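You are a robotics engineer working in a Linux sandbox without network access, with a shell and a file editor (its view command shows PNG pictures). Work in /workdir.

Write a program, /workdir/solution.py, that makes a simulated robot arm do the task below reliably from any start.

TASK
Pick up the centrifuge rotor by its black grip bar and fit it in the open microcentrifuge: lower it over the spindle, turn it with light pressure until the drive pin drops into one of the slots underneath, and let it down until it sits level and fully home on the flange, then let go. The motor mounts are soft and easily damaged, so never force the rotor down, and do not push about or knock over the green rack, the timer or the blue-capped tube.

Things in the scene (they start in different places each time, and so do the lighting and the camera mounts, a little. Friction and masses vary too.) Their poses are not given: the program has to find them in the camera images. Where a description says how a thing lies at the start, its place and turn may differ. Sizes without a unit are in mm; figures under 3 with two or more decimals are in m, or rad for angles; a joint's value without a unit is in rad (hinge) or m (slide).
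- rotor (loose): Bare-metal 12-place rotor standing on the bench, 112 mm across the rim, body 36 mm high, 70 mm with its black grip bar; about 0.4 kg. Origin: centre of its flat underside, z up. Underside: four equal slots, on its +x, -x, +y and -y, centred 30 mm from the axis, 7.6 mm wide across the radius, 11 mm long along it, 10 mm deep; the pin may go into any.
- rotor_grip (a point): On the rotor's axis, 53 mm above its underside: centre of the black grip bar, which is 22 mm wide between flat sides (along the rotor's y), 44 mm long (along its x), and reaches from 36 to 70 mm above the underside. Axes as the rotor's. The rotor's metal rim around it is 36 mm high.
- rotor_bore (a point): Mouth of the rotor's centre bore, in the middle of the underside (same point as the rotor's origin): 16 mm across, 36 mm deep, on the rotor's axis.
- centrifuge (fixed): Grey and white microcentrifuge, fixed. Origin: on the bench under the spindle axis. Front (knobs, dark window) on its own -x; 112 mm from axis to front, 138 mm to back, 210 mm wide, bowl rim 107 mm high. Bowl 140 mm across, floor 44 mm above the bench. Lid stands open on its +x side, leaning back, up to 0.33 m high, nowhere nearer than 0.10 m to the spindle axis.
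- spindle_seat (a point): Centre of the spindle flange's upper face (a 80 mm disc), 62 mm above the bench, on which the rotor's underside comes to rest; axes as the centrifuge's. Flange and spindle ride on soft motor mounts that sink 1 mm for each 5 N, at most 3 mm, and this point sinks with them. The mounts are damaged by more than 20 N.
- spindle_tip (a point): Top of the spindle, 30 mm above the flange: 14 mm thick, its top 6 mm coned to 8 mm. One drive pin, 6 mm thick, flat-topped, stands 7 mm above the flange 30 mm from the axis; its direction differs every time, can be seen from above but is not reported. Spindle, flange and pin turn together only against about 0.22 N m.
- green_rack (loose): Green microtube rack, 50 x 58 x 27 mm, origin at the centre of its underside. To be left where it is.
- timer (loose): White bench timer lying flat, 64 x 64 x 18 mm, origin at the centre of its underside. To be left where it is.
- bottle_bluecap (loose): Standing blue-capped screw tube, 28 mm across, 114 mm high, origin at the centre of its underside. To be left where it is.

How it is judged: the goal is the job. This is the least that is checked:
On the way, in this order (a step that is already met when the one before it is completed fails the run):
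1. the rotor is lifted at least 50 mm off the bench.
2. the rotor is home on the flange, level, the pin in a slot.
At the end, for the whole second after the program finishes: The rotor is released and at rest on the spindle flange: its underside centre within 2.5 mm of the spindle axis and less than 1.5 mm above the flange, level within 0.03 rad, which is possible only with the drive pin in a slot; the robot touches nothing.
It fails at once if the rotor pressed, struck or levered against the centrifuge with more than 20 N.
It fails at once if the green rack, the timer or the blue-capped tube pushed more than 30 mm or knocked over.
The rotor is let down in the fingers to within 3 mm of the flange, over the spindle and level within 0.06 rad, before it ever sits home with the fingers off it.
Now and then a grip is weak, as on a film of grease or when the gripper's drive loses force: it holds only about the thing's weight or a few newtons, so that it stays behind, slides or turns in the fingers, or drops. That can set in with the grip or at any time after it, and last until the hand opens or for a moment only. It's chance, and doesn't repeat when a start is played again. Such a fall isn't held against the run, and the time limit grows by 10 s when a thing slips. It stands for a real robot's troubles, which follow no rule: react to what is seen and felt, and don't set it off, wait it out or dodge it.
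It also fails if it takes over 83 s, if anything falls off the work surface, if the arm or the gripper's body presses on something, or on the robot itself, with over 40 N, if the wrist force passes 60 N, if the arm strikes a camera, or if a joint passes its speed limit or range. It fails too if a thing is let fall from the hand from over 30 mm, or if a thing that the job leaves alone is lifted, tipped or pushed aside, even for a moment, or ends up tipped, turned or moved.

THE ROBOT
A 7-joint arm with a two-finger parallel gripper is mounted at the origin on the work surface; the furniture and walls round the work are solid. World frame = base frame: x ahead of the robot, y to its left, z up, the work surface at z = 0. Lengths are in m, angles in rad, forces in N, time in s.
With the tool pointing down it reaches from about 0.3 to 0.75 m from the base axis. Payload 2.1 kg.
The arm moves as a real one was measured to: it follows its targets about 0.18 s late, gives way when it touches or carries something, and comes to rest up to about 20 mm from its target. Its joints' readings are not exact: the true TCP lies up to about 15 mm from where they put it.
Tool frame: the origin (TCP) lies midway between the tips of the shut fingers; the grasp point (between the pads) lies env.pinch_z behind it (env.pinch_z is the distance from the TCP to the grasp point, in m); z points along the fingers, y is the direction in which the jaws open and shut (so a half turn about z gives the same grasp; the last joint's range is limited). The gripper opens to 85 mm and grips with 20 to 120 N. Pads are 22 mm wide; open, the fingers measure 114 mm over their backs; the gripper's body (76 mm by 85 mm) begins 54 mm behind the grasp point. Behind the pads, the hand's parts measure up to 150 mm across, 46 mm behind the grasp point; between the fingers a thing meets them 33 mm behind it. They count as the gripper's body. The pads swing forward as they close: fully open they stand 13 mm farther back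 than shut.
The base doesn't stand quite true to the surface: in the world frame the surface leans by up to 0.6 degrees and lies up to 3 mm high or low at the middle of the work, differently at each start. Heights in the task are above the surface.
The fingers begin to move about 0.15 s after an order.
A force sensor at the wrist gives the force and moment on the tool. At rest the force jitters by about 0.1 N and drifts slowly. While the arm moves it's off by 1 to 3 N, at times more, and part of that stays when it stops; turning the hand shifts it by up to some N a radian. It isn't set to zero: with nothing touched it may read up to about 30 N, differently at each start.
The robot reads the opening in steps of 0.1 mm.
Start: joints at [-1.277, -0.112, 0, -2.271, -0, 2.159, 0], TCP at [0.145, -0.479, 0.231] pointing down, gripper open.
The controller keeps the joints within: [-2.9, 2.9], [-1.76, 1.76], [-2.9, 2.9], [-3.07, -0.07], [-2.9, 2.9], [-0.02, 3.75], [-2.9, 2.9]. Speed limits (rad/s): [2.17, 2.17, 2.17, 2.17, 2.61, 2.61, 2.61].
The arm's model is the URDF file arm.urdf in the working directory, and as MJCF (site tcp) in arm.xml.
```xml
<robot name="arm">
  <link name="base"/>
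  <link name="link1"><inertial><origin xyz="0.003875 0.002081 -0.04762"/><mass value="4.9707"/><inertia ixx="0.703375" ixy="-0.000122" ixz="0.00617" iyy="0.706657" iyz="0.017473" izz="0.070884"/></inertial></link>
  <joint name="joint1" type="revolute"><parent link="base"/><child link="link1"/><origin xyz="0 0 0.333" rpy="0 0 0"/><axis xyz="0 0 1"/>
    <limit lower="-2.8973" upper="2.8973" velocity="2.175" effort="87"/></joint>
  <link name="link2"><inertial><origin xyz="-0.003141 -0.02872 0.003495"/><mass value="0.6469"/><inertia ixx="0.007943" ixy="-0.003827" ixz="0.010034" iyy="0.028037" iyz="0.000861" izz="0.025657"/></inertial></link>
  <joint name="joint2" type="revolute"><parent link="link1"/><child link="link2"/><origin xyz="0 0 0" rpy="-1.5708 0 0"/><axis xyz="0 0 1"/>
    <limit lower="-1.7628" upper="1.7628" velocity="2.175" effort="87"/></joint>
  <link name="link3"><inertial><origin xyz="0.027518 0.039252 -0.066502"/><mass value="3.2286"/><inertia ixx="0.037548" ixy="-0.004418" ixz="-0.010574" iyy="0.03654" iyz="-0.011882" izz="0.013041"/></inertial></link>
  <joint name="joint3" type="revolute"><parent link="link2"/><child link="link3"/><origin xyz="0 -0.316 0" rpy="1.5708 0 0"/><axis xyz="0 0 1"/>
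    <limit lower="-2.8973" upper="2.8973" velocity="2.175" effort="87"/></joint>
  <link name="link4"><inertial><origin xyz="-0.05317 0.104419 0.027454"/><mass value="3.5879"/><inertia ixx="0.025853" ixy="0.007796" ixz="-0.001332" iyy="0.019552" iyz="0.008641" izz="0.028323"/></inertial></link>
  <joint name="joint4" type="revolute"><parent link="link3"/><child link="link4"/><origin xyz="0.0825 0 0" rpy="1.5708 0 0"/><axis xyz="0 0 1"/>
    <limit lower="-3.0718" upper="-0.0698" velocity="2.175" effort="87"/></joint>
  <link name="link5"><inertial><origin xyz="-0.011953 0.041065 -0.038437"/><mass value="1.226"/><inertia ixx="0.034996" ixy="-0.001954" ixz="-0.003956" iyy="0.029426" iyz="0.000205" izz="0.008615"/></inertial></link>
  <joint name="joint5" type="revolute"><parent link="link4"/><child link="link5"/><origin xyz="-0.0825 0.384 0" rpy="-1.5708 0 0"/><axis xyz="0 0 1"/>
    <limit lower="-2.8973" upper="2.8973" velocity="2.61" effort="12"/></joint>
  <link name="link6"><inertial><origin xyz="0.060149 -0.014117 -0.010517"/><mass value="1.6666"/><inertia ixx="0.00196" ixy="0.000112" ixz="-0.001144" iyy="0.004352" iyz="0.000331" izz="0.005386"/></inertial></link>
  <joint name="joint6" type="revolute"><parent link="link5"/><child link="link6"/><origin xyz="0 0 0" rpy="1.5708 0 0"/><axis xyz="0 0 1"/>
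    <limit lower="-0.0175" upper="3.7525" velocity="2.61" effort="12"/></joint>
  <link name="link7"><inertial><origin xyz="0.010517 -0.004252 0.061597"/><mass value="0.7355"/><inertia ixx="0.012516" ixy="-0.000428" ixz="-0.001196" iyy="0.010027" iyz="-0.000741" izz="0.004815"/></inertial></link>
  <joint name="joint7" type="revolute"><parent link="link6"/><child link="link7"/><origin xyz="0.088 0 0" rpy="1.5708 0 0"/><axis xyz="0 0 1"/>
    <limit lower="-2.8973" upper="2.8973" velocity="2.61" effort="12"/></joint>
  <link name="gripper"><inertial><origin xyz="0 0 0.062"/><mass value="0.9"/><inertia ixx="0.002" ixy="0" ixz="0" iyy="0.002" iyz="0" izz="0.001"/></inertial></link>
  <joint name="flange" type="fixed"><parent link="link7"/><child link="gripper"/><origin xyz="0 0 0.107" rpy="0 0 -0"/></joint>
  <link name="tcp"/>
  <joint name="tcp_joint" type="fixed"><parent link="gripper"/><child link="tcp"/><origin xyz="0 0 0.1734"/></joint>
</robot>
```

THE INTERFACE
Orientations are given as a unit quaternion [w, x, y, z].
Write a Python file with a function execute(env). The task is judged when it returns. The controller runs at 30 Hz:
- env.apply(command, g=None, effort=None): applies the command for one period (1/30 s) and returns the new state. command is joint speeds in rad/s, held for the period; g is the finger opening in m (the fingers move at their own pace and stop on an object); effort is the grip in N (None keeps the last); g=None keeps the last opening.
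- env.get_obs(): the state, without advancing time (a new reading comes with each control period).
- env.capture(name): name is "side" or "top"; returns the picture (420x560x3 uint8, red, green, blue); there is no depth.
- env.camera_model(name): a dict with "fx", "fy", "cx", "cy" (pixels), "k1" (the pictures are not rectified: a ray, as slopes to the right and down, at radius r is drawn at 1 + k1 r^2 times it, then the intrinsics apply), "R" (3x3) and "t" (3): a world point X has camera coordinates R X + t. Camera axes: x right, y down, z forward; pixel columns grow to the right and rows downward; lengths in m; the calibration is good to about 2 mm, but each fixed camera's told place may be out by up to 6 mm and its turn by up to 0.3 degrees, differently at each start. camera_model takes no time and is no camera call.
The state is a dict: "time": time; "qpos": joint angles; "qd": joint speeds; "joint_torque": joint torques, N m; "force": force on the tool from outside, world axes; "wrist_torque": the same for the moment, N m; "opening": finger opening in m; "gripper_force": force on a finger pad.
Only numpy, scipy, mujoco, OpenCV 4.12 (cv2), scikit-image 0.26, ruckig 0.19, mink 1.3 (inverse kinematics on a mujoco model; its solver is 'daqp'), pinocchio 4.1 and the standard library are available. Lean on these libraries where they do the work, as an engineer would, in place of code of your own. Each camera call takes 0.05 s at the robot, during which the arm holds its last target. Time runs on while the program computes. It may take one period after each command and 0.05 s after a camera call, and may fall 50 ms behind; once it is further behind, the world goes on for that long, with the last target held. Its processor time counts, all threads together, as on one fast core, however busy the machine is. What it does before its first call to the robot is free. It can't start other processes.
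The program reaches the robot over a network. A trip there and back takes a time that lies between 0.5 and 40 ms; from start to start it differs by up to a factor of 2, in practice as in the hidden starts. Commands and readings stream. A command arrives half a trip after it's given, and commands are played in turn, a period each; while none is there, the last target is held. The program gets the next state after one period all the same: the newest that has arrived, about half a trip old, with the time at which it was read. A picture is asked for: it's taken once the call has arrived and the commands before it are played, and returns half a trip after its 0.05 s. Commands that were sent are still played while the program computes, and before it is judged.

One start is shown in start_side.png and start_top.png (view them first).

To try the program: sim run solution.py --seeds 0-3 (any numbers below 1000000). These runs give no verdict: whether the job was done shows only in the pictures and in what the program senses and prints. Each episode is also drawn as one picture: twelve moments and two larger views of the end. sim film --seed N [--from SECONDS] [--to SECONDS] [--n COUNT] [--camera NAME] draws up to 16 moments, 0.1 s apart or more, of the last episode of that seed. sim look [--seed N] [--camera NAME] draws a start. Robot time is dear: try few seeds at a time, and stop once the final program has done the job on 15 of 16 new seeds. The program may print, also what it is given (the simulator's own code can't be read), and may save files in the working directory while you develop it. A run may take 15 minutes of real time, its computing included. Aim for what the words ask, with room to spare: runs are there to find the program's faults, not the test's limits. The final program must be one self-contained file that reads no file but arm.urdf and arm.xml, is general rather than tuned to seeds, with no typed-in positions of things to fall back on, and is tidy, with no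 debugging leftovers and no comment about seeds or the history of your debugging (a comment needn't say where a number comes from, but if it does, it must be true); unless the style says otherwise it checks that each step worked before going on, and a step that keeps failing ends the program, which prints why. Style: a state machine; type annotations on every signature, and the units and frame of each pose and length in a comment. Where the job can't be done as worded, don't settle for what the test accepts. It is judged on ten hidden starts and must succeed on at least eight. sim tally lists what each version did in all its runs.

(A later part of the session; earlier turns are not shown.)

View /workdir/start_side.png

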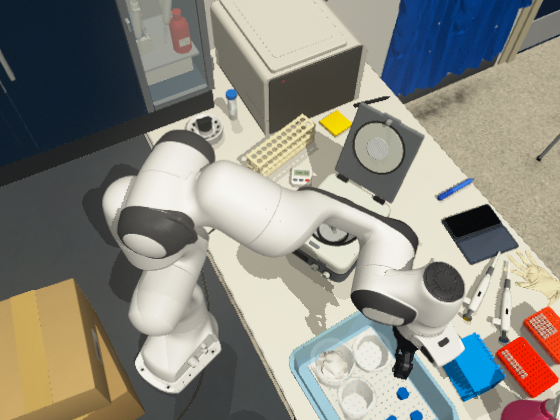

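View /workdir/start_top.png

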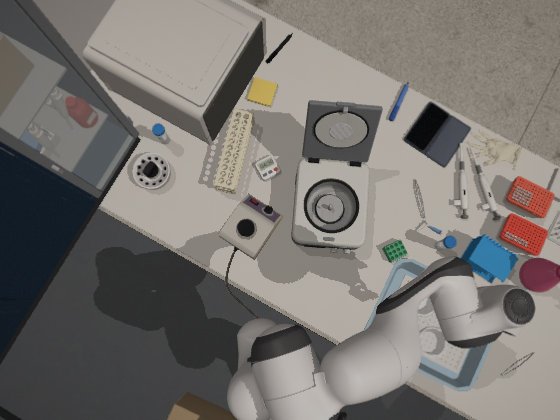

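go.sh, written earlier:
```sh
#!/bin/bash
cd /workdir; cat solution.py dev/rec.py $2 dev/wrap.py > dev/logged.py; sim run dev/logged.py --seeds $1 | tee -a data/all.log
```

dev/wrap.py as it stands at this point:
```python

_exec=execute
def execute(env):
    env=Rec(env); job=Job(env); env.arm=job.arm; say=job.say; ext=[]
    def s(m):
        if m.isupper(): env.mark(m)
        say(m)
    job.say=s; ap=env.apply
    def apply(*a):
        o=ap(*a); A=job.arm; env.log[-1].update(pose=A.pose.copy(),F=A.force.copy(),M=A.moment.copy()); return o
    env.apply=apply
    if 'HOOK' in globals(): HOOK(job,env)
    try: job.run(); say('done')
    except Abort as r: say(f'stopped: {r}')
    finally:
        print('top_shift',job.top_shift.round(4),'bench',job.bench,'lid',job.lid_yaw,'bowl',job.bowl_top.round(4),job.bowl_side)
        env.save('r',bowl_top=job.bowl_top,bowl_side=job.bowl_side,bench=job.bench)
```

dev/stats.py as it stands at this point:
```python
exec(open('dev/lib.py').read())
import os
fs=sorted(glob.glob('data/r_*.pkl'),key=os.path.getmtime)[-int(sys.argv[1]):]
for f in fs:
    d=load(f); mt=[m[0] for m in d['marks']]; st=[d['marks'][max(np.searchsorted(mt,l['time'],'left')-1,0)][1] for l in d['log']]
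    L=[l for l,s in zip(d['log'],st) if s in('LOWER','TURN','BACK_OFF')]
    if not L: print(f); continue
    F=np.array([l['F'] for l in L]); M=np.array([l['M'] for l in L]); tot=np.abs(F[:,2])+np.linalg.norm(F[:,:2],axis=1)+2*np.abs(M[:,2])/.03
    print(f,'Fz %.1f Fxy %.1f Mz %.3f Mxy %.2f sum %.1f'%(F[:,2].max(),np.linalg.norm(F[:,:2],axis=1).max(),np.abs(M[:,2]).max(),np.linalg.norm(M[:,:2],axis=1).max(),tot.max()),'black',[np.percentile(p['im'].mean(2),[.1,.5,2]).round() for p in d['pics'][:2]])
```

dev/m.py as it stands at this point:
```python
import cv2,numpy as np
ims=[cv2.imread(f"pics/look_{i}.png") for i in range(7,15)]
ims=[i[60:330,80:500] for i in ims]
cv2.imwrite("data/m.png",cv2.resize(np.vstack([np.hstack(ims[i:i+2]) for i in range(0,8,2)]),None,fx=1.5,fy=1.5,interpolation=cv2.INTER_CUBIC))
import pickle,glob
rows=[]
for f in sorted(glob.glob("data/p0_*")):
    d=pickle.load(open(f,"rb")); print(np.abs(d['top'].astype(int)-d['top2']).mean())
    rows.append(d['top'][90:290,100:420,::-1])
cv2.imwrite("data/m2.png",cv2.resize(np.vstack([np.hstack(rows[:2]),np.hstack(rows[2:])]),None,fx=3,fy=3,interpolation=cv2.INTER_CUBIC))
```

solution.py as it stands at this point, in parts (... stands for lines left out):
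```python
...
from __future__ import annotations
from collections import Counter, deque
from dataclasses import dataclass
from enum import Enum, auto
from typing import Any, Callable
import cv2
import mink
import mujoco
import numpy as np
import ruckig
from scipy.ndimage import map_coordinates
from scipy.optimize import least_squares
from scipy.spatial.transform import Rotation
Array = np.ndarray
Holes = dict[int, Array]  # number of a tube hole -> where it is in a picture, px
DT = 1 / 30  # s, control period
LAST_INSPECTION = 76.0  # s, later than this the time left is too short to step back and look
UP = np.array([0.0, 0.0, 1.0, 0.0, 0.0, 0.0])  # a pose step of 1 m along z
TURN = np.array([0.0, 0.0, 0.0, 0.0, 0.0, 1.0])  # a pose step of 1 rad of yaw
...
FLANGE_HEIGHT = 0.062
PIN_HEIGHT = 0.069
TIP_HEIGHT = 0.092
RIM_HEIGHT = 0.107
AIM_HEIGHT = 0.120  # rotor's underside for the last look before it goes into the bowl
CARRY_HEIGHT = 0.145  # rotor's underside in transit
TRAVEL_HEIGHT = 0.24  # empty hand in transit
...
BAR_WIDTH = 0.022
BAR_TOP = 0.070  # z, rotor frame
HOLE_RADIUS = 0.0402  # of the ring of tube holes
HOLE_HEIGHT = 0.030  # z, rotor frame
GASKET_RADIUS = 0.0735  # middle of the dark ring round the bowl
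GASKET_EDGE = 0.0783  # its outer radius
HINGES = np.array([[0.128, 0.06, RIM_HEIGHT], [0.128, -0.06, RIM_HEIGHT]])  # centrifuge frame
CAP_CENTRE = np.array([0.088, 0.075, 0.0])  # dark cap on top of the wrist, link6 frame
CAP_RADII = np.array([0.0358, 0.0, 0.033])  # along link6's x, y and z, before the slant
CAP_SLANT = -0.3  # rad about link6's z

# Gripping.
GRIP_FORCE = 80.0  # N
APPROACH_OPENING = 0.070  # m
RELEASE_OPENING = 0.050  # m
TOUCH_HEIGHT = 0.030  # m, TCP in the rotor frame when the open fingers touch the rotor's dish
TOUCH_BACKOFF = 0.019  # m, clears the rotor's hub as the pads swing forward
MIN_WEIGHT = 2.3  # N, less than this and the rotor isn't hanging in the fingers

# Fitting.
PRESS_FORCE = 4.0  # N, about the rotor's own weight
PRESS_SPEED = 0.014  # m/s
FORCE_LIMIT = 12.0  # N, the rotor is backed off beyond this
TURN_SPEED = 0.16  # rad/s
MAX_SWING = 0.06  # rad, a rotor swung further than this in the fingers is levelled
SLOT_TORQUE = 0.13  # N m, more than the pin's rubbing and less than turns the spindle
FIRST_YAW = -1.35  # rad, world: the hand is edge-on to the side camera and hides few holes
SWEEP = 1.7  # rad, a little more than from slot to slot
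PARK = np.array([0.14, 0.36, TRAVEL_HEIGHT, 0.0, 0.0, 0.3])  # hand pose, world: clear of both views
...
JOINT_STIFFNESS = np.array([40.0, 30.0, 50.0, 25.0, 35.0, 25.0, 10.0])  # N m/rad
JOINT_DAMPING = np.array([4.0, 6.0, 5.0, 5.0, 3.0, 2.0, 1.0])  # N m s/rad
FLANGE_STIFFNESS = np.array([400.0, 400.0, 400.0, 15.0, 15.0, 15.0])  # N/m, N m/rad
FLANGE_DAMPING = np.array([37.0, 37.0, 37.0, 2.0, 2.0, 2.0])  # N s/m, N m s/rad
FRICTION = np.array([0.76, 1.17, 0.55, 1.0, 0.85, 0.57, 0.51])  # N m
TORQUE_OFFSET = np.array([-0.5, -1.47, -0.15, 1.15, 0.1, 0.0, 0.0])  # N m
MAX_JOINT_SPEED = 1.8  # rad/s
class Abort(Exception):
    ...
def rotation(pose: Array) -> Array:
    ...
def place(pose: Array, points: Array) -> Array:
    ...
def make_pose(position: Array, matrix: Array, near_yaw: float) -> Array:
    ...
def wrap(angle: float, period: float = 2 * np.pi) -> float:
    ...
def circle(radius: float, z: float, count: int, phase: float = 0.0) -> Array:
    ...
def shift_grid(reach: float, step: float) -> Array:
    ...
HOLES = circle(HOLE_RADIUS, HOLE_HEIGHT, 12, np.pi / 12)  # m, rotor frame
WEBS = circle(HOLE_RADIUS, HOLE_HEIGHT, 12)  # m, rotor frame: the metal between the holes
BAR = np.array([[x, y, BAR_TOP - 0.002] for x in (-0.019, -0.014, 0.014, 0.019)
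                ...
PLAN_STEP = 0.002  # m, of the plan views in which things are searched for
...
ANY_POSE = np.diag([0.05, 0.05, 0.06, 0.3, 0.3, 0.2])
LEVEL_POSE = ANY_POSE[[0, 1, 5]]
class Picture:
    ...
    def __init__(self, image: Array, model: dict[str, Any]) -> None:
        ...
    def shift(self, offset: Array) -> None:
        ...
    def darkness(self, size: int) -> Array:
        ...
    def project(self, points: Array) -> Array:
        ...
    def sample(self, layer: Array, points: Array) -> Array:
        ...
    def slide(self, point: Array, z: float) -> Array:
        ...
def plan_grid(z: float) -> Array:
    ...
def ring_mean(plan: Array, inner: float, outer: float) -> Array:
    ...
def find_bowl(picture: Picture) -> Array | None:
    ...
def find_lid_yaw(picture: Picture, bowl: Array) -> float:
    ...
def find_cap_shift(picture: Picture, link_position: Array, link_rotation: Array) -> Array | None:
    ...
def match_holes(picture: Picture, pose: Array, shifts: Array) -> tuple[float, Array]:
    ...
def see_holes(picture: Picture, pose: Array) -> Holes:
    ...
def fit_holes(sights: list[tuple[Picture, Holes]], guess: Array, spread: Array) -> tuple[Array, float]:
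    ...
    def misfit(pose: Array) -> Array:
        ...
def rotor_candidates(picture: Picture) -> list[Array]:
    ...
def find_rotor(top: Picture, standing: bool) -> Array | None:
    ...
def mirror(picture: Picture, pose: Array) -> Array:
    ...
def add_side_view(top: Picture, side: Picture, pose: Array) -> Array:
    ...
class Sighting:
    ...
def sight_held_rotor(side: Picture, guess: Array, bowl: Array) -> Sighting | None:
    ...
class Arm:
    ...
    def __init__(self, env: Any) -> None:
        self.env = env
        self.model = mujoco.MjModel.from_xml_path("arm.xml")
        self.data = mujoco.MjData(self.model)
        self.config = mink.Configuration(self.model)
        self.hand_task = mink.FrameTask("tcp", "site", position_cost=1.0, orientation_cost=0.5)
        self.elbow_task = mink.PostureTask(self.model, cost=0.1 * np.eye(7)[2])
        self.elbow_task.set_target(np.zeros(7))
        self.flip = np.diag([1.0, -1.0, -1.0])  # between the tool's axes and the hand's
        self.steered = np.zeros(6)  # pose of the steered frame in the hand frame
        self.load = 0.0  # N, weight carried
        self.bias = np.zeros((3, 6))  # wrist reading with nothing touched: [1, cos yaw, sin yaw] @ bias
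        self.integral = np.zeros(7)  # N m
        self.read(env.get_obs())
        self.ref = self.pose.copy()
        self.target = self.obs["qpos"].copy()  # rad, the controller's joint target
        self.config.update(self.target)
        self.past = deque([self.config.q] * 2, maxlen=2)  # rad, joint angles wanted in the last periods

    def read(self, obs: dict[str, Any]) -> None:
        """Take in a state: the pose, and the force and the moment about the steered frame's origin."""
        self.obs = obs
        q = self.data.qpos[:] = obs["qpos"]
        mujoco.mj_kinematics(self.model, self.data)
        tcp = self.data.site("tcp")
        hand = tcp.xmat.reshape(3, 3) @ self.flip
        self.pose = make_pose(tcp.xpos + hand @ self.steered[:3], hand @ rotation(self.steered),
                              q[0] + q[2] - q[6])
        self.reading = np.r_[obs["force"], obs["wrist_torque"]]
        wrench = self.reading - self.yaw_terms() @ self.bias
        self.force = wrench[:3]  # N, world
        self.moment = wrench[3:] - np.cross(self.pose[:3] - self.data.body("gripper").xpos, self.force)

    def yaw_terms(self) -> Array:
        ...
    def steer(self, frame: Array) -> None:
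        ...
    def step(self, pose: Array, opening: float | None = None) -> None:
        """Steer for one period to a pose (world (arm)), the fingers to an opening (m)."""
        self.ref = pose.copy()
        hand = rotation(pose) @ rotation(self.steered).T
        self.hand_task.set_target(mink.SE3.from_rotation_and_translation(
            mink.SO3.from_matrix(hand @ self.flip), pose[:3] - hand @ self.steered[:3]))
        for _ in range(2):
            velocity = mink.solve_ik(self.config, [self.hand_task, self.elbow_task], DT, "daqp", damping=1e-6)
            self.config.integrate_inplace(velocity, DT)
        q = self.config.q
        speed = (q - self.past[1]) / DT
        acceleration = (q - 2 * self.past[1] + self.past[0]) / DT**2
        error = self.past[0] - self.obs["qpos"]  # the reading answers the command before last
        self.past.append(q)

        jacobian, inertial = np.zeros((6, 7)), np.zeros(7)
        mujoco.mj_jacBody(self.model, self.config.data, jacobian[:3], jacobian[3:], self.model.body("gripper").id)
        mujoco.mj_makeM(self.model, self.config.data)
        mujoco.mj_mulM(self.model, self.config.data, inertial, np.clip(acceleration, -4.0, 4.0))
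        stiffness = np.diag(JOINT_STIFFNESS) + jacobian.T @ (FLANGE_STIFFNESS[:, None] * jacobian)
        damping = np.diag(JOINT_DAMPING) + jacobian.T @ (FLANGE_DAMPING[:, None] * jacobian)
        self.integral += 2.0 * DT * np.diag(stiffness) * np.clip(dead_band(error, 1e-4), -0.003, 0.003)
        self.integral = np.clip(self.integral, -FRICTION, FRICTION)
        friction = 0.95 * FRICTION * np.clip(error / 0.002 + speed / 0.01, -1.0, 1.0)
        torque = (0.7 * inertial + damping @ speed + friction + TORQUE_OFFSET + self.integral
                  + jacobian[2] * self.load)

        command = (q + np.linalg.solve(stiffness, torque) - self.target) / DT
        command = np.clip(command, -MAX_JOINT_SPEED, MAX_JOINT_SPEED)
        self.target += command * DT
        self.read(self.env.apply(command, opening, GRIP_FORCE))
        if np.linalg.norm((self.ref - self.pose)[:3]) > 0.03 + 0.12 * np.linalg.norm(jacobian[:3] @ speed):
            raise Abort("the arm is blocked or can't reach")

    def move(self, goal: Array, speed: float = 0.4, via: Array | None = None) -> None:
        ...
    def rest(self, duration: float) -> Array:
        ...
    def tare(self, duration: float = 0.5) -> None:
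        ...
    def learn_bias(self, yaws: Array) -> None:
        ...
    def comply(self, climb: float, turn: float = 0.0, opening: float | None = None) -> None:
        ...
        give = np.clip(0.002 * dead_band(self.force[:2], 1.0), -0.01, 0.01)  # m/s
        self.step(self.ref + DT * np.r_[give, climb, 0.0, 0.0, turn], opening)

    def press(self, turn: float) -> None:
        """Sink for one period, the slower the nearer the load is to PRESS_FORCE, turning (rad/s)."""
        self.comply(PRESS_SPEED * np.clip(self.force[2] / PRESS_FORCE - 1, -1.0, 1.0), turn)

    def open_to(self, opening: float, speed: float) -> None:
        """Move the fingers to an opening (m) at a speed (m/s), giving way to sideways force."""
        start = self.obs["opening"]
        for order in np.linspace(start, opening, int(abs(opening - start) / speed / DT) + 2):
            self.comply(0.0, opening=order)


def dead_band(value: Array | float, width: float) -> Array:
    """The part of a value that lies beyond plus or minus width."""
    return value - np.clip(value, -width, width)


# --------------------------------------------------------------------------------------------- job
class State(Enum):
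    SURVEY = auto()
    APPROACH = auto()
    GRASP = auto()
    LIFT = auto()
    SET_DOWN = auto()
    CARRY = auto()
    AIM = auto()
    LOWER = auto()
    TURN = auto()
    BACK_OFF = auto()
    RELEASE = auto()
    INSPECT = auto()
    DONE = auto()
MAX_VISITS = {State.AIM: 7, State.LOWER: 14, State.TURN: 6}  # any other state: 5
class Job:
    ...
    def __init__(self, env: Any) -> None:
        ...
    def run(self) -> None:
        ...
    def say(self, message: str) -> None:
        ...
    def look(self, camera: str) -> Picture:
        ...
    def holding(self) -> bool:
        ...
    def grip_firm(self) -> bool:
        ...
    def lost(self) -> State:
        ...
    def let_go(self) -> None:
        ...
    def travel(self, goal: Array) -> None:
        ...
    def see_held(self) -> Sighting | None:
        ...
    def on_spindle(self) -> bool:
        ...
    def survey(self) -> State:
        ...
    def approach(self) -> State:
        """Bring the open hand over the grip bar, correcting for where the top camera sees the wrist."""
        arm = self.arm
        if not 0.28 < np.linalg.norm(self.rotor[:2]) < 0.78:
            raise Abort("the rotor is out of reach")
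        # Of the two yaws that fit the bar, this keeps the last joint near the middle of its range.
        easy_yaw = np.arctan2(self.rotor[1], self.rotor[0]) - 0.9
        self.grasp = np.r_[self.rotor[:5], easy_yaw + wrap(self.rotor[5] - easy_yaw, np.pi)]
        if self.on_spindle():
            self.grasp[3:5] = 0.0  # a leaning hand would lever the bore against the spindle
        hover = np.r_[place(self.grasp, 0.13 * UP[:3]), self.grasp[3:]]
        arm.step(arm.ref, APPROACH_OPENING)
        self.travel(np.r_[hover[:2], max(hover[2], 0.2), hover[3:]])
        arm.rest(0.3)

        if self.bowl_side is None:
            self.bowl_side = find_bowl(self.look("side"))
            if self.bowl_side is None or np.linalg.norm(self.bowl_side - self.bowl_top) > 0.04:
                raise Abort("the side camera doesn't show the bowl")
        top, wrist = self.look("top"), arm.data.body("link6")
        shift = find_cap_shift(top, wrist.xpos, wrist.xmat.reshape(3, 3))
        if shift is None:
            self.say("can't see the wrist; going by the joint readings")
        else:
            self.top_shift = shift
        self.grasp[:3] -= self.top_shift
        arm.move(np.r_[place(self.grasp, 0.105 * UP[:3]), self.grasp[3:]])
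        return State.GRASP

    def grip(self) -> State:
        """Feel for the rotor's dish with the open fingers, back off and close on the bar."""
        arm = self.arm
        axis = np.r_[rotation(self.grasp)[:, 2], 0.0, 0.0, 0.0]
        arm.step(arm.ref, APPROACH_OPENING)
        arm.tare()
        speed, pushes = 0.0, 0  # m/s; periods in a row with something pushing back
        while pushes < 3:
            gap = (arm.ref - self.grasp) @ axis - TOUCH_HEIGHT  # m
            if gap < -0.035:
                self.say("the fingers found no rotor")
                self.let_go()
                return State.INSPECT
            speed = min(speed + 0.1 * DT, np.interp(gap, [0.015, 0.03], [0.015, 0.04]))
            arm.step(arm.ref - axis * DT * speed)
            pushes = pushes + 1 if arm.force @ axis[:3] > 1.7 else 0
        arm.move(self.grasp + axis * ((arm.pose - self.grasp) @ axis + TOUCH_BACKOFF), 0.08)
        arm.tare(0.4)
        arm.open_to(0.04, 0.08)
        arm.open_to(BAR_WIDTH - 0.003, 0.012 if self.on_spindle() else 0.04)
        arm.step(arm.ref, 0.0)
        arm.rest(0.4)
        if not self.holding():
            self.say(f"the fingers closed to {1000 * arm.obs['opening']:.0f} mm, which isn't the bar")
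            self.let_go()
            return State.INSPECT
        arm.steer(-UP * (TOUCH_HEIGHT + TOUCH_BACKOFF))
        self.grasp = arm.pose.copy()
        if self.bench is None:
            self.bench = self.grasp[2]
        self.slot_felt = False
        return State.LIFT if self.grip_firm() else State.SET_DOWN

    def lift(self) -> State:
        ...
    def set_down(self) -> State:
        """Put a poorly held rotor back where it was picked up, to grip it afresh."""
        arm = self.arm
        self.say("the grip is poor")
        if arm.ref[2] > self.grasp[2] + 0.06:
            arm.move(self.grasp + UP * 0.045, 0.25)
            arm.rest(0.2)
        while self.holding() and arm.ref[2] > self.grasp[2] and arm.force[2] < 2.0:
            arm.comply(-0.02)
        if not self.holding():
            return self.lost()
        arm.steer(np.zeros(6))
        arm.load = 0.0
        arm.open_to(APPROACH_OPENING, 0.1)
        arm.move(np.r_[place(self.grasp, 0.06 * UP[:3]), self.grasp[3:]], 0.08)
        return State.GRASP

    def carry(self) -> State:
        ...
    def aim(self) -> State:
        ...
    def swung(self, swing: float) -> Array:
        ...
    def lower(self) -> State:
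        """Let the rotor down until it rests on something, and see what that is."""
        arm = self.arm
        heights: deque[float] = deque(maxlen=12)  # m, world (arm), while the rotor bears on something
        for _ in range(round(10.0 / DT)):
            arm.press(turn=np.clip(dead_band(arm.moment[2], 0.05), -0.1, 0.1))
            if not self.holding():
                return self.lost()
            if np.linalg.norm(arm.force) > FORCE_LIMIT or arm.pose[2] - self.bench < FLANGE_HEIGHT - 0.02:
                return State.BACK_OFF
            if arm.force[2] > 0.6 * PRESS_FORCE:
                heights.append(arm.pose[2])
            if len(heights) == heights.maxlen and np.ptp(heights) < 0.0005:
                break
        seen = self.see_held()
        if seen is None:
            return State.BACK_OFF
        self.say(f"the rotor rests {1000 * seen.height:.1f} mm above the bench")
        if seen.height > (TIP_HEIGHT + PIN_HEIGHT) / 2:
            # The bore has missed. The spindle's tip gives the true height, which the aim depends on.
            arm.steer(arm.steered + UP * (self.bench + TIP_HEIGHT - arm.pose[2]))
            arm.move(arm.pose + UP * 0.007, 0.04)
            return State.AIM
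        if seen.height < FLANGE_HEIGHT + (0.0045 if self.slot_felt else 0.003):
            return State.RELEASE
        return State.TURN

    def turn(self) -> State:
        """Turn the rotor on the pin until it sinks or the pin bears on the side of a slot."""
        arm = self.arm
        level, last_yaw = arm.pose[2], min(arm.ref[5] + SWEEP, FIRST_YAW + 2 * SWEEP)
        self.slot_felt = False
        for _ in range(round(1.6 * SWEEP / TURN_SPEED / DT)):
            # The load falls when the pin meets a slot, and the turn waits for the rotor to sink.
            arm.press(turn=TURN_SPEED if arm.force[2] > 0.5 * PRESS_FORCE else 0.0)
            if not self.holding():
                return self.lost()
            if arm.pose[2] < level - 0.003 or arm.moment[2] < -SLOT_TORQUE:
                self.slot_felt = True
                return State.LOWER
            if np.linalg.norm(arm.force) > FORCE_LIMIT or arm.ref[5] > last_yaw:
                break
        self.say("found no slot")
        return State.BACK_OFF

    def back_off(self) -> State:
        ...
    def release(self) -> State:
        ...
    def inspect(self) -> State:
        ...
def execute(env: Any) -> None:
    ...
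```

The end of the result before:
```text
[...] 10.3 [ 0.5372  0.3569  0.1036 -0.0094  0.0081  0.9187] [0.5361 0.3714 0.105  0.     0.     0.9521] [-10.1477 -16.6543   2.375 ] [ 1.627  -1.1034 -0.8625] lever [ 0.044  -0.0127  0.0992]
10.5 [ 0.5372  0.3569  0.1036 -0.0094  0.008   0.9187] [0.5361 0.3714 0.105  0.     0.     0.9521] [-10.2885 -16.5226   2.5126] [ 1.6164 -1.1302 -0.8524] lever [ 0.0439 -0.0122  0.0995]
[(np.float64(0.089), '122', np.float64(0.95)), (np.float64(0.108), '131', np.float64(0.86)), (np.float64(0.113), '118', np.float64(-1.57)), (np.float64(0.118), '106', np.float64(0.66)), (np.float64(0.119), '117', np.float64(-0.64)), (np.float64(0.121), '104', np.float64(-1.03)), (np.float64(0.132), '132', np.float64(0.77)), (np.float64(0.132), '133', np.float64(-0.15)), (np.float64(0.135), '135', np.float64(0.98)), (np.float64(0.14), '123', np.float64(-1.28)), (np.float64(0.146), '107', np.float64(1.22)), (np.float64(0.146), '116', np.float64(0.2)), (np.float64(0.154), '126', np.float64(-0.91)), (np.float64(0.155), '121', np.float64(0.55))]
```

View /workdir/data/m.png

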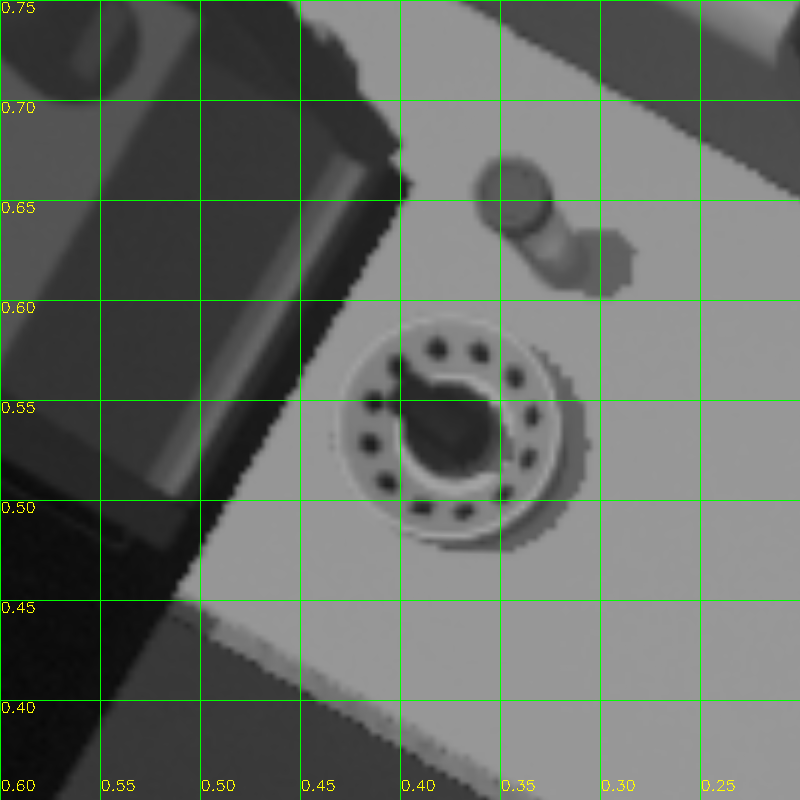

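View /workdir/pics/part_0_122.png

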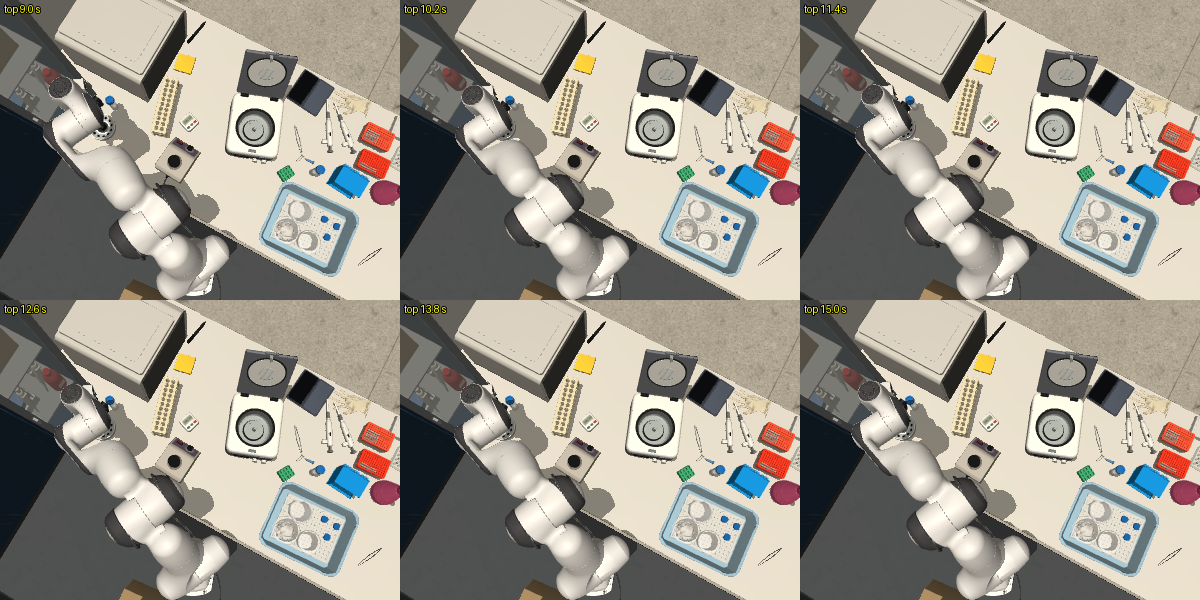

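```bash
cd /workdir; python3 - <<'E'
s=open('solution.py').read()
def rep(a,b):
    global s
    assert s.count(a)==1,(s.count(a),a); s=s.replace(a,b)
rep("""        # Of the two yaws that fit the bar, this keeps the last joint near the middle of its range.
        easy_yaw = np.arctan2(self.rotor[1], self.rotor[0]) - 0.9
        self.grasp = np.r_[self.rotor[:5], easy_yaw + wrap(self.rotor[5] - easy_yaw, np.pi)]
""","""        # WRIST_RANGE is a little short of a half turn; the closing pads turn the rotor the rest.
        bearing, middle = np.arctan2(self.rotor[1], self.rotor[0]), np.mean(WRIST_RANGE)
        last_joint = np.clip(middle + wrap(bearing - self.rotor[5] - middle, np.pi), *WRIST_RANGE)
        self.grasp = np.r_[self.rotor[:5], bearing - last_joint]
""")
rep("MIN_WEIGHT =","WRIST_RANGE = (0.05, 2.75)  # rad, last joint: keeps the wrist's bracket off the cabinet and the lid\nMIN_WEIGHT =")
rep("""        self.flip =""","""        self.limits = [mink.ConfigurationLimit(self.model, min_distance_from_limits=0.08)]
        self.flip =""")
rep("""[self.hand_task, self.elbow_task], DT, "daqp", damping=1e-6)""","""[self.hand_task, self.elbow_task], DT, "daqp",
                                     damping=1e-6, limits=self.limits)""")
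a=s.index("    def open_to"); b=s.index("def dead_band")
s=s[:a]+'''    def move_fingers(self, start: float, end: float, speed: float) -> None:
        """Take the fingers from one opening (m) to another at a speed (m/s), giving way sideways."""
        for opening in np.linspace(start, end, int(abs(end - start) / speed / DT) + 2):
            self.comply(0.0, opening=opening)


'''+s[b:]
rep("arm.open_to(0.04, 0.08)","arm.move_fingers(APPROACH_OPENING, 2 * BAR_WIDTH, 0.08)")
rep("arm.open_to(BAR_WIDTH - 0.003, 0.012","arm.move_fingers(2 * BAR_WIDTH, BAR_WIDTH - 0.003, 0.012")
rep("arm.open_to(APPROACH_OPENING, 0.1)","arm.move_fingers(BAR_WIDTH, APPROACH_OPENING, 0.1)")
rep("""        self.moment = wrench[3:] - np.cross(self.pose[:3] - self.data.body("gripper").xpos, self.force)""","""        lever = self.pose[:3] - self.data.body("link7").xpos  # m, world
        self.torque = wrench[5] - np.cross(lever, self.force)[2]  # N m""")
rep("the pose, and the force and the moment about the steered frame's origin.","the pose, the force, and the torque about the vertical through the steered frame.")
s=s.replace("arm.moment[2]","arm.torque")
open('solution.py','w').write(s)
w=open('dev/wrap.py').read().replace("M=A.moment.copy()","M=np.r_[0,0,A.torque]"); open('dev/wrap.py','w').write(w)
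E
cat > dev/drop.sh <<'E'
#!/bin/bash
# usage: seed STATE delay duration opening
cd /workdir; f=dev/drop_$1.py
cat solution.py dev/rec.py > $f; cat >> $f <<EOF

def HOOK(job,env):
    ap=env.apply; st={'done':False}
    def apply(c,g,e):
        m=[t for t,n in env.marks if n=='$2']
        if m and not st['done']:
            dt=job.arm.obs['time']-m[0]-$3
            if dt>$4: st['done']=True; g=0. if g is None else g
            elif dt>0: g=$5
        return ap(c,g,e)
    env.apply=apply
EOF
cat dev/wrap.py >> $f; sim run $f --seeds $1 > data/o_$1.txt
E
chmod +x dev/drop.sh; dev/go.sh 122 > data/o_122.txt & dev/drop.sh 20 CARRY 1.0 0.4 0.025 & dev/drop.sh 21 AIM 1.5 0.4 0.025 & dev/drop.sh 22 TURN 0.1 0.4 0.025 & wait; cat data/o_{122,20,21,22}.txt
```

```text
seed 122: ran (37.67 s, 0.54 s of it while the program computed)
  peaks (forces smoothed over 0.04 s; joint_speed as a share of its limit): {'wrist_N': 5.77, 'joint_speed': 0.65}
  printed:
      0.0 s  SURVEY
      5.5 s  APPROACH
     10.8 s  GRASP
     16.7 s  LIFT
     17.5 s  weight 4.0 N
     18.6 s  CARRY
     21.1 s  AIM
     21.5 s  off the spindle by [-7.1 12.1] mm
     22.8 s  off the spindle by [ 1.1 -0.9] mm
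     23.3 s  LOWER
     28.0 s  the rotor rests 69.6 mm above the bench
     28.0 s  TURN
     29.8 s  LOWER
     30.5 s  the rotor rests 60.2 mm above the bench
     30.5 s  RELEASE
     32.2 s  INSPECT
     36.1 s  the rotor is 0.7 mm from the spindle, 60.9 mm above the bench and leans 0.013 rad
     36.1 s  done
    top_shift [-0.007 -0.005  0.   ] bench 0.00295841160729432 lid -0.23159265358981207 bowl [ 0.4934 -0.2605  0.    ] [ 0.50559282 -0.26803087  0.        ]
    saved data/r_27969.pkl
seed 122 drawn, picture: /workdir/pics/film_30_122.png
1 run
seed 20: ran (30.19 s, 2.96 s of it while the program computed)
  peaks (forces smoothed over 0.04 s; joint_speed as a share of its limit): {'wrist_N': 6.09, 'joint_speed': 0.54}
  printed:
      0.0 s  SURVEY
      5.5 s  APPROACH
      9.9 s  GRASP
     15.7 s  LIFT
     16.6 s  weight 4.1 N
     17.7 s  CARRY
     19.8 s  AIM
     20.1 s  the rotor has slipped out of the fingers
     21.8 s  INSPECT
     24.7 s  can't see the rotor upright anywhere
     24.7 s  INSPECT
     25.6 s  can't see the rotor upright anywhere
     25.6 s  INSPECT
     26.5 s  can't see the rotor upright anywhere
     26.5 s  INSPECT
     27.5 s  can't see the rotor upright anywhere
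     27.5 s  INSPECT
     28.4 s  can't see the rotor upright anywhere
     28.4 s  stopped: INSPECT has been tried 5 times
    top_shift [-0.003 -0.003  0.   ] bench 0.0033701053209232654 lid 0.06840734641018598 bowl [ 0.4598 -0.2164  0.    ] [ 0.46518349 -0.21167287  0.        ]
    saved data/r_34216.pkl
seed 20 drawn, picture: /workdir/pics/film_28_20.png
1 run
seed 21: ran (61.3 s, 0.94 s of it while the program computed)
  peaks (forces smoothed over 0.04 s; joint_speed as a share of its limit): {'wrist_N': 7.16, 'joint_speed': 0.57}
  printed:
      0.0 s  SURVEY
      5.5 s  APPROACH
     10.0 s  GRASP
     16.4 s  LIFT
     17.2 s  weight 4.1 N
     18.3 s  CARRY
     20.4 s  AIM
     20.7 s  off the spindle by [-3.1 -0.8] mm
     22.0 s  off the spindle by [ 0.2 -0.3] mm
     22.6 s  LOWER
     22.6 s  the rotor has slipped out of the fingers
     24.3 s  INSPECT
     27.7 s  the rotor is 1.9 mm from the spindle, 64.2 mm above the bench and leans 0.112 rad
     27.7 s  APPROACH
     31.5 s  GRASP
     39.5 s  LIFT
     41.3 s  weight 4.2 N
     42.0 s  CARRY
     43.2 s  AIM
     43.5 s  off the spindle by [-3.6  2.5] mm
     44.8 s  off the spindle by [0.6 0.3] mm
     45.4 s  LOWER
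     50.0 s  the rotor rests 65.9 mm above the bench
     50.0 s  TURN
     53.6 s  LOWER
     54.3 s  the rotor rests 61.6 mm above the bench
     54.3 s  RELEASE
     55.9 s  INSPECT
     59.7 s  the rotor is 1.1 mm from the spindle, 61.4 mm above the bench and leans 0.013 rad
     59.7 s  done
    top_shift [0.005 0.006 0.   ] bench -0.004960797487233097 lid -0.3215926535898115 bowl [ 0.569  -0.1868  0.    ] [ 0.54974882 -0.19503208  0.        ]
    saved data/r_37456.pkl
seed 21 drawn, picture: /workdir/pics/film_29_21.png
1 run
seed 22: ran (61.31 s, 0.58 s of it while the program computed)
  peaks (forces smoothed over 0.04 s; joint_speed as a share of its limit): {'wrist_N': 5.06, 'joint_speed': 0.64}
  printed:
      0.0 s  SURVEY
      5.5 s  APPROACH
     10.4 s  GRASP
     16.7 s  LIFT
     17.6 s  weight 3.6 N
     18.6 s  CARRY
     20.8 s  AIM
     21.2 s  off the spindle by [-5.3  6.2] mm
     22.4 s  off the spindle by [ 0.4 -0.4] mm
     23.0 s  LOWER
     27.7 s  the rotor rests 69.2 mm above the bench
     27.7 s  TURN
     38.3 s  found no slot
     38.3 s  BACK_OFF
     42.3 s  AIM
     42.7 s  the rotor has swung -0.12 rad in the fingers
     43.9 s  off the spindle by [ 1.3 -0.9] mm
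     44.5 s  LOWER
     48.8 s  the rotor rests 69.7 mm above the bench
     48.8 s  TURN
     53.4 s  LOWER
     54.2 s  the rotor rests 59.6 mm above the bench
     54.2 s  RELEASE
     55.8 s  INSPECT
     59.7 s  the rotor is 0.9 mm from the spindle, 60.4 mm above the bench and leans 0.003 rad
     59.7 s  done
    top_shift [-0.003 -0.002  0.   ] bench -0.005152103294489681 lid 0.008407346410186367 bowl [ 0.6137 -0.1902  0.    ] [ 0.60889013 -0.18761167  0.        ]
    saved data/r_23296.pkl
seed 22 drawn, picture: /workdir/pics/film_27_22.png
1 run
```

```bash
cd /workdir; python3 - <<'E'
exec(open('dev/lib.py').read())
d=load(34216); o=[crop(p['im'],pic(d,p).project(np.array([.45,-.05,.05])),90,5) for p in d['pics'][-2:]]
cv2.imwrite('data/m2.png',np.hstack(o)); logplot(load(23296),'data/m.png',26,56)
E
python3 dev/stats.py 4
```

View /workdir/data/m2.png

View /workdir/data/m.png

```text
data/r_34216.pkl
data/r_27969.pkl Fz 5.0 Fxy 1.8 Mz 0.094 Mxy 0.00 sum 9.7 black [array([ 9., 10., 12.]), array([ 6., 10., 12.])]
data/r_23296.pkl Fz 6.2 Fxy 3.1 Mz 0.054 Mxy 0.00 sum 9.7 black [array([ 8., 11., 13.]), array([11., 12., 13.])]
data/r_37456.pkl Fz 6.2 Fxy 3.0 Mz 0.046 Mxy 0.00 sum 8.7 black [array([10., 13., 16.]), array([ 7., 11., 17.])]
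```

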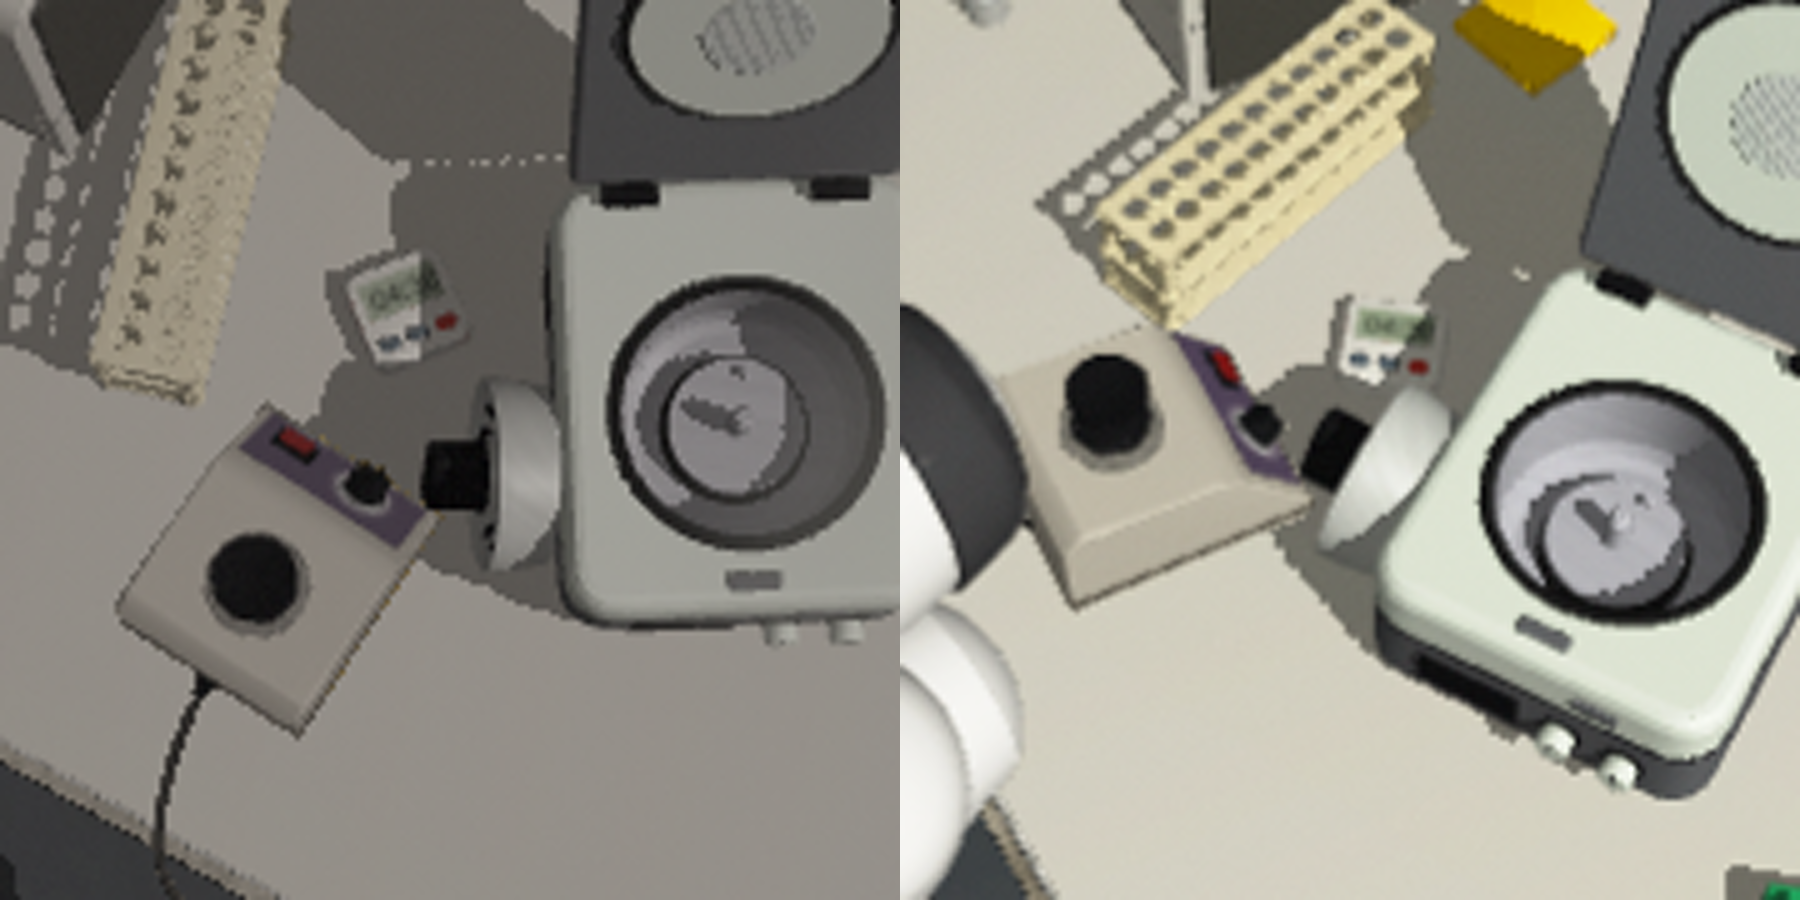

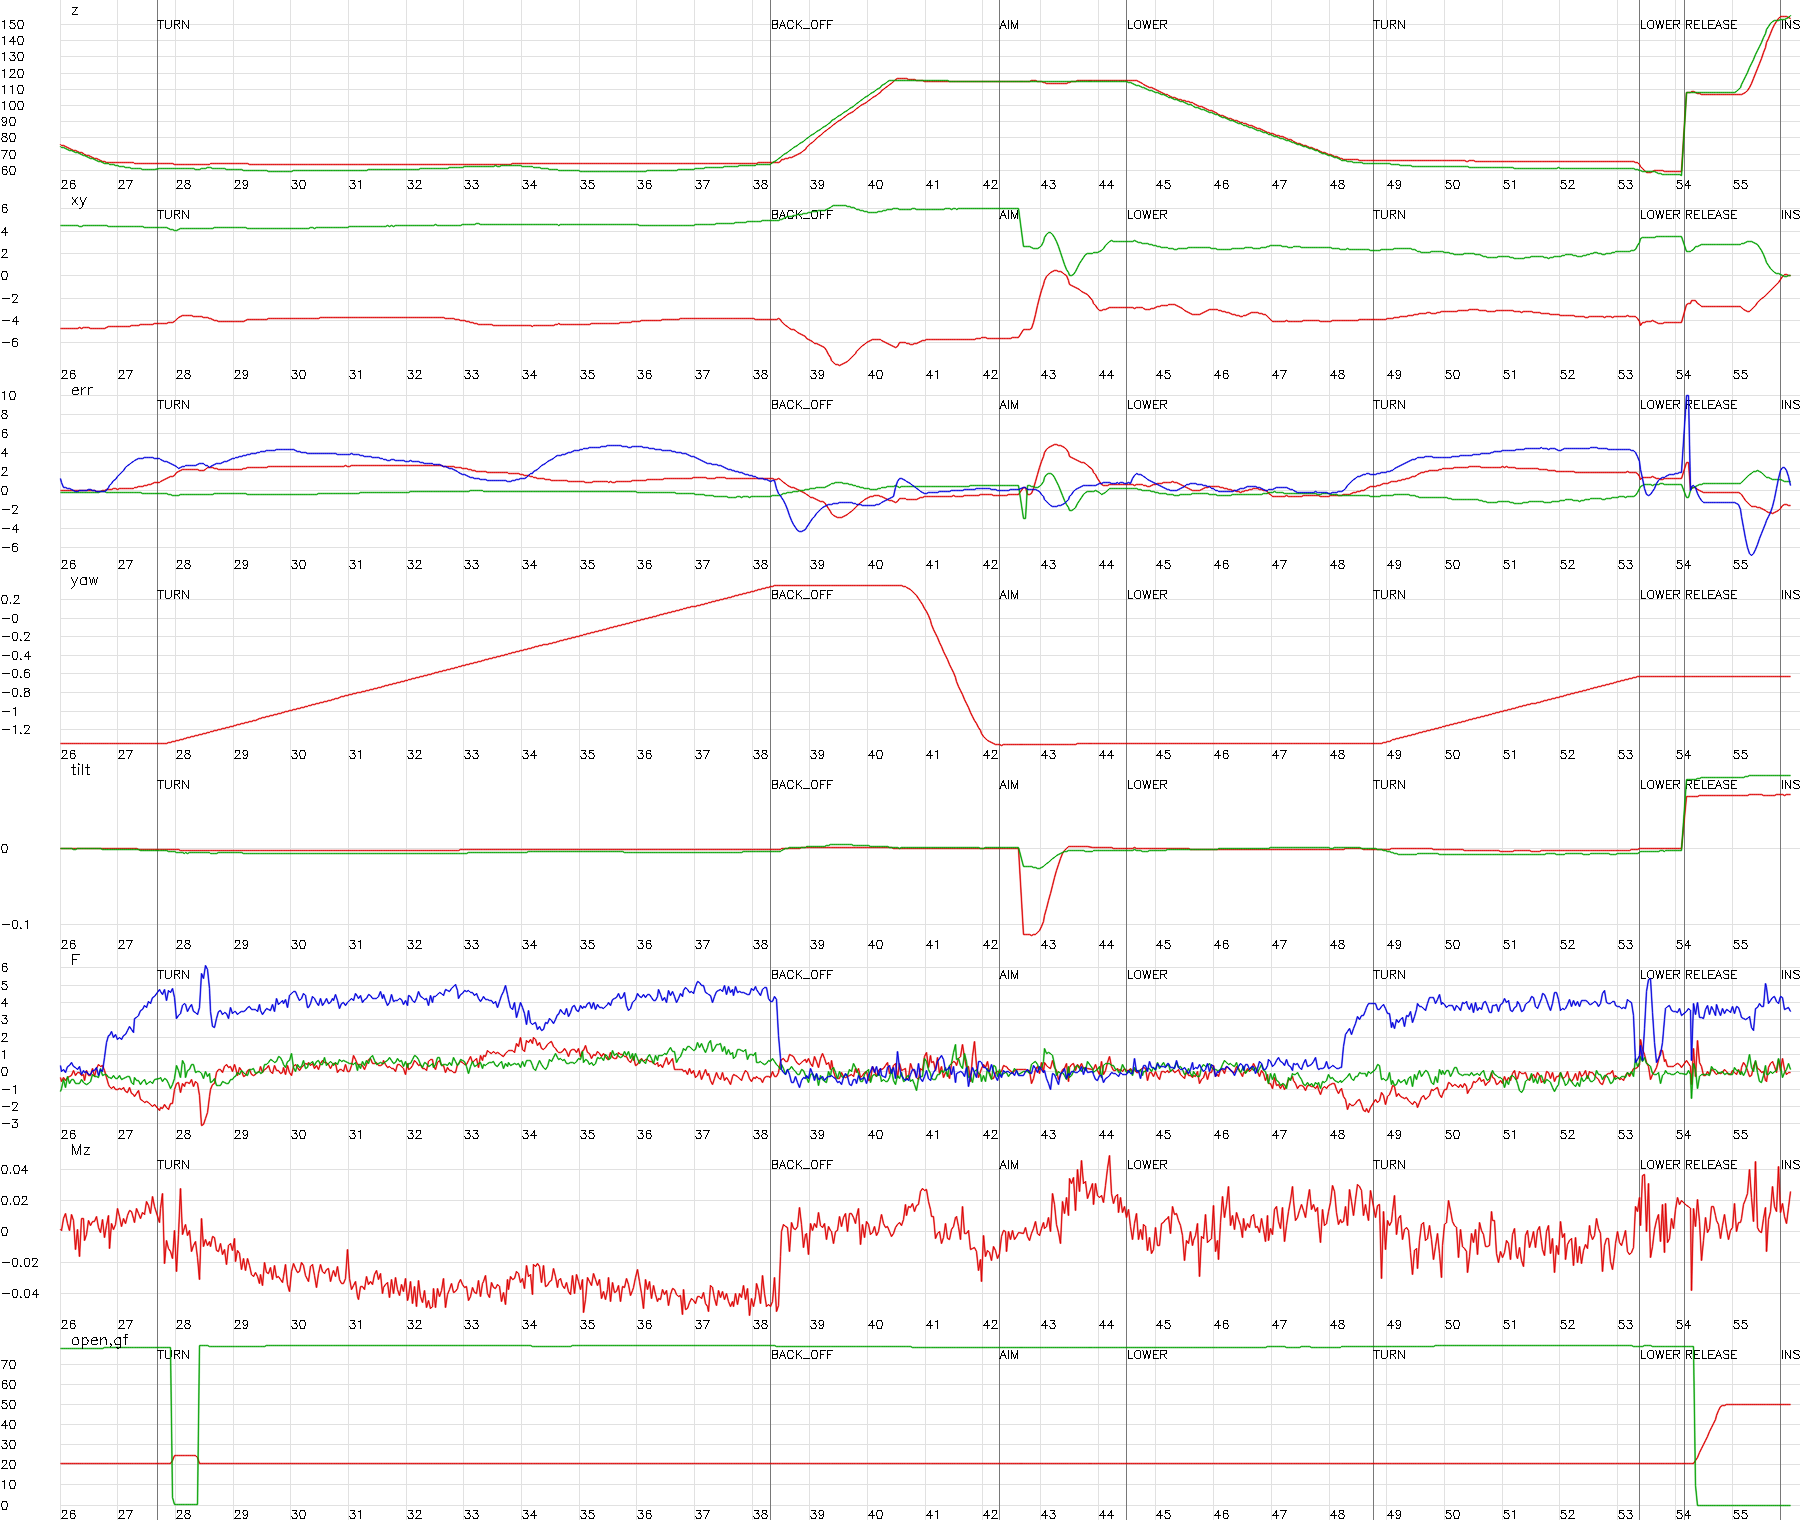

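```bash
cd /workdir; for s in $(seq 140 219); do f=$(sim look --seed $s --camera top | cut -d' ' -f2); mv $f looks/$s.png; done
cat > dev/clear.py <<'E'
exec(open('dev/lib.py').read())
d=load(sorted(glob.glob('data/p0_*'))[0]); m=d['top_m']; R=Picture(d['top'],m)
g=plan_grid(.04)[90:,280:]  # rack, vortexer, wall foot
def edge(P): p=cv2.GaussianBlur(P.sample(P.grey,g),(0,0),1.5); return np.sqrt(np.hypot(cv2.Sobel(p,-1,1,0),cv2.Sobel(p,-1,0,1)))
e0=edge(R); rows=[]
for f in sorted(glob.glob('looks/*.png')):
    P=Picture(cv2.imread(f)[...,::-1].copy(),m); r=find_rotor(P,True); b=find_bowl(P)
    if r is None or b is None: print(f,'FAIL',r,b); continue
    e=edge(P); c=cv2.matchTemplate(e,e0[35:-35,35:-35],cv2.TM_CCOEFF_NORMED); i,j=np.unravel_index(c.argmax(),c.shape); sh=np.array([i-35,j-35])*.002
    rows.append(np.r_[int(f[6:9]),r[:2]-sh,r[5],b[:2]-sh,find_lid_yaw(P,b),c.max()])
A=np.array(rows); np.save('data/starts.npy',A); print(len(A),A.min(0),A.max(0))
box=(A[:,1:3]-[.648,.178])@[-.87,.49]; wall=([.45,.515]-A[:,1:3])@[.496,.868]
for k in np.argsort(box)[:8]: print('box',box[k].round(3),A[k])
for k in np.argsort(wall)[:8]: print('wall',wall[k].round(3),A[k])
E
python3 dev/clear.py
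```

```text
120 [100.       0.3852   0.213   -0.0697   0.3997  -0.3082  -3.1116   0.3135] [219.       0.5907   0.3886   3.0789   0.6762  -0.1337   2.8884   0.7999]
box 0.095 [181.       0.5721   0.2373   3.0553   0.599   -0.2036   0.0384   0.4237]
box 0.098 [192.       0.5907   0.2757   1.5079   0.6762  -0.1846  -0.3216   0.6692]
box 0.108 [182.       0.5747   0.2686   2.3071   0.6139  -0.2035  -0.1416   0.6157]
box 0.11 [168.       0.5623   0.2509   0.5051   0.6042  -0.1858   0.0984   0.3135]
box 0.113 [118.       0.5662   0.263    1.5869   0.6037  -0.1804  -0.2616   0.506 ]
box 0.115 [101.       0.5514   0.2418   2.3172   0.5031  -0.1723  -0.0216   0.4142]
box 0.122 [208.       0.589    0.3233   0.3619   0.4795  -0.1714  -0.0516   0.5597]
box 0.129 [211.       0.5536   0.2743   0.8805   0.545   -0.249    0.0384   0.5021]
wall 0.087 [214.       0.5494   0.3582   1.0759   0.3997  -0.2321   0.1884   0.6794]
wall 0.089 [122.       0.5308   0.3668   0.9639   0.5026  -0.2698  -0.2016   0.6449]
wall 0.094 [173.       0.5225   0.3647   0.5613   0.457   -0.201   -0.0516   0.6246]
wall 0.096 [158.       0.4774   0.3886   3.0789   0.575   -0.1687   0.0084   0.46  ]
wall 0.097 [208.       0.589    0.3233   0.3619   0.4795  -0.1714  -0.0516   0.5597]
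wall 0.106 [131.       0.4935   0.3675   0.8668   0.5608  -0.1708  -0.2916   0.5286]
wall 0.107 [199.       0.5116   0.3569   0.3853   0.6321  -0.1612  -0.2316   0.4332]
wall 0.109 [197.       0.5595   0.3266   0.8107   0.5826  -0.1902   0.0384   0.4164]
```

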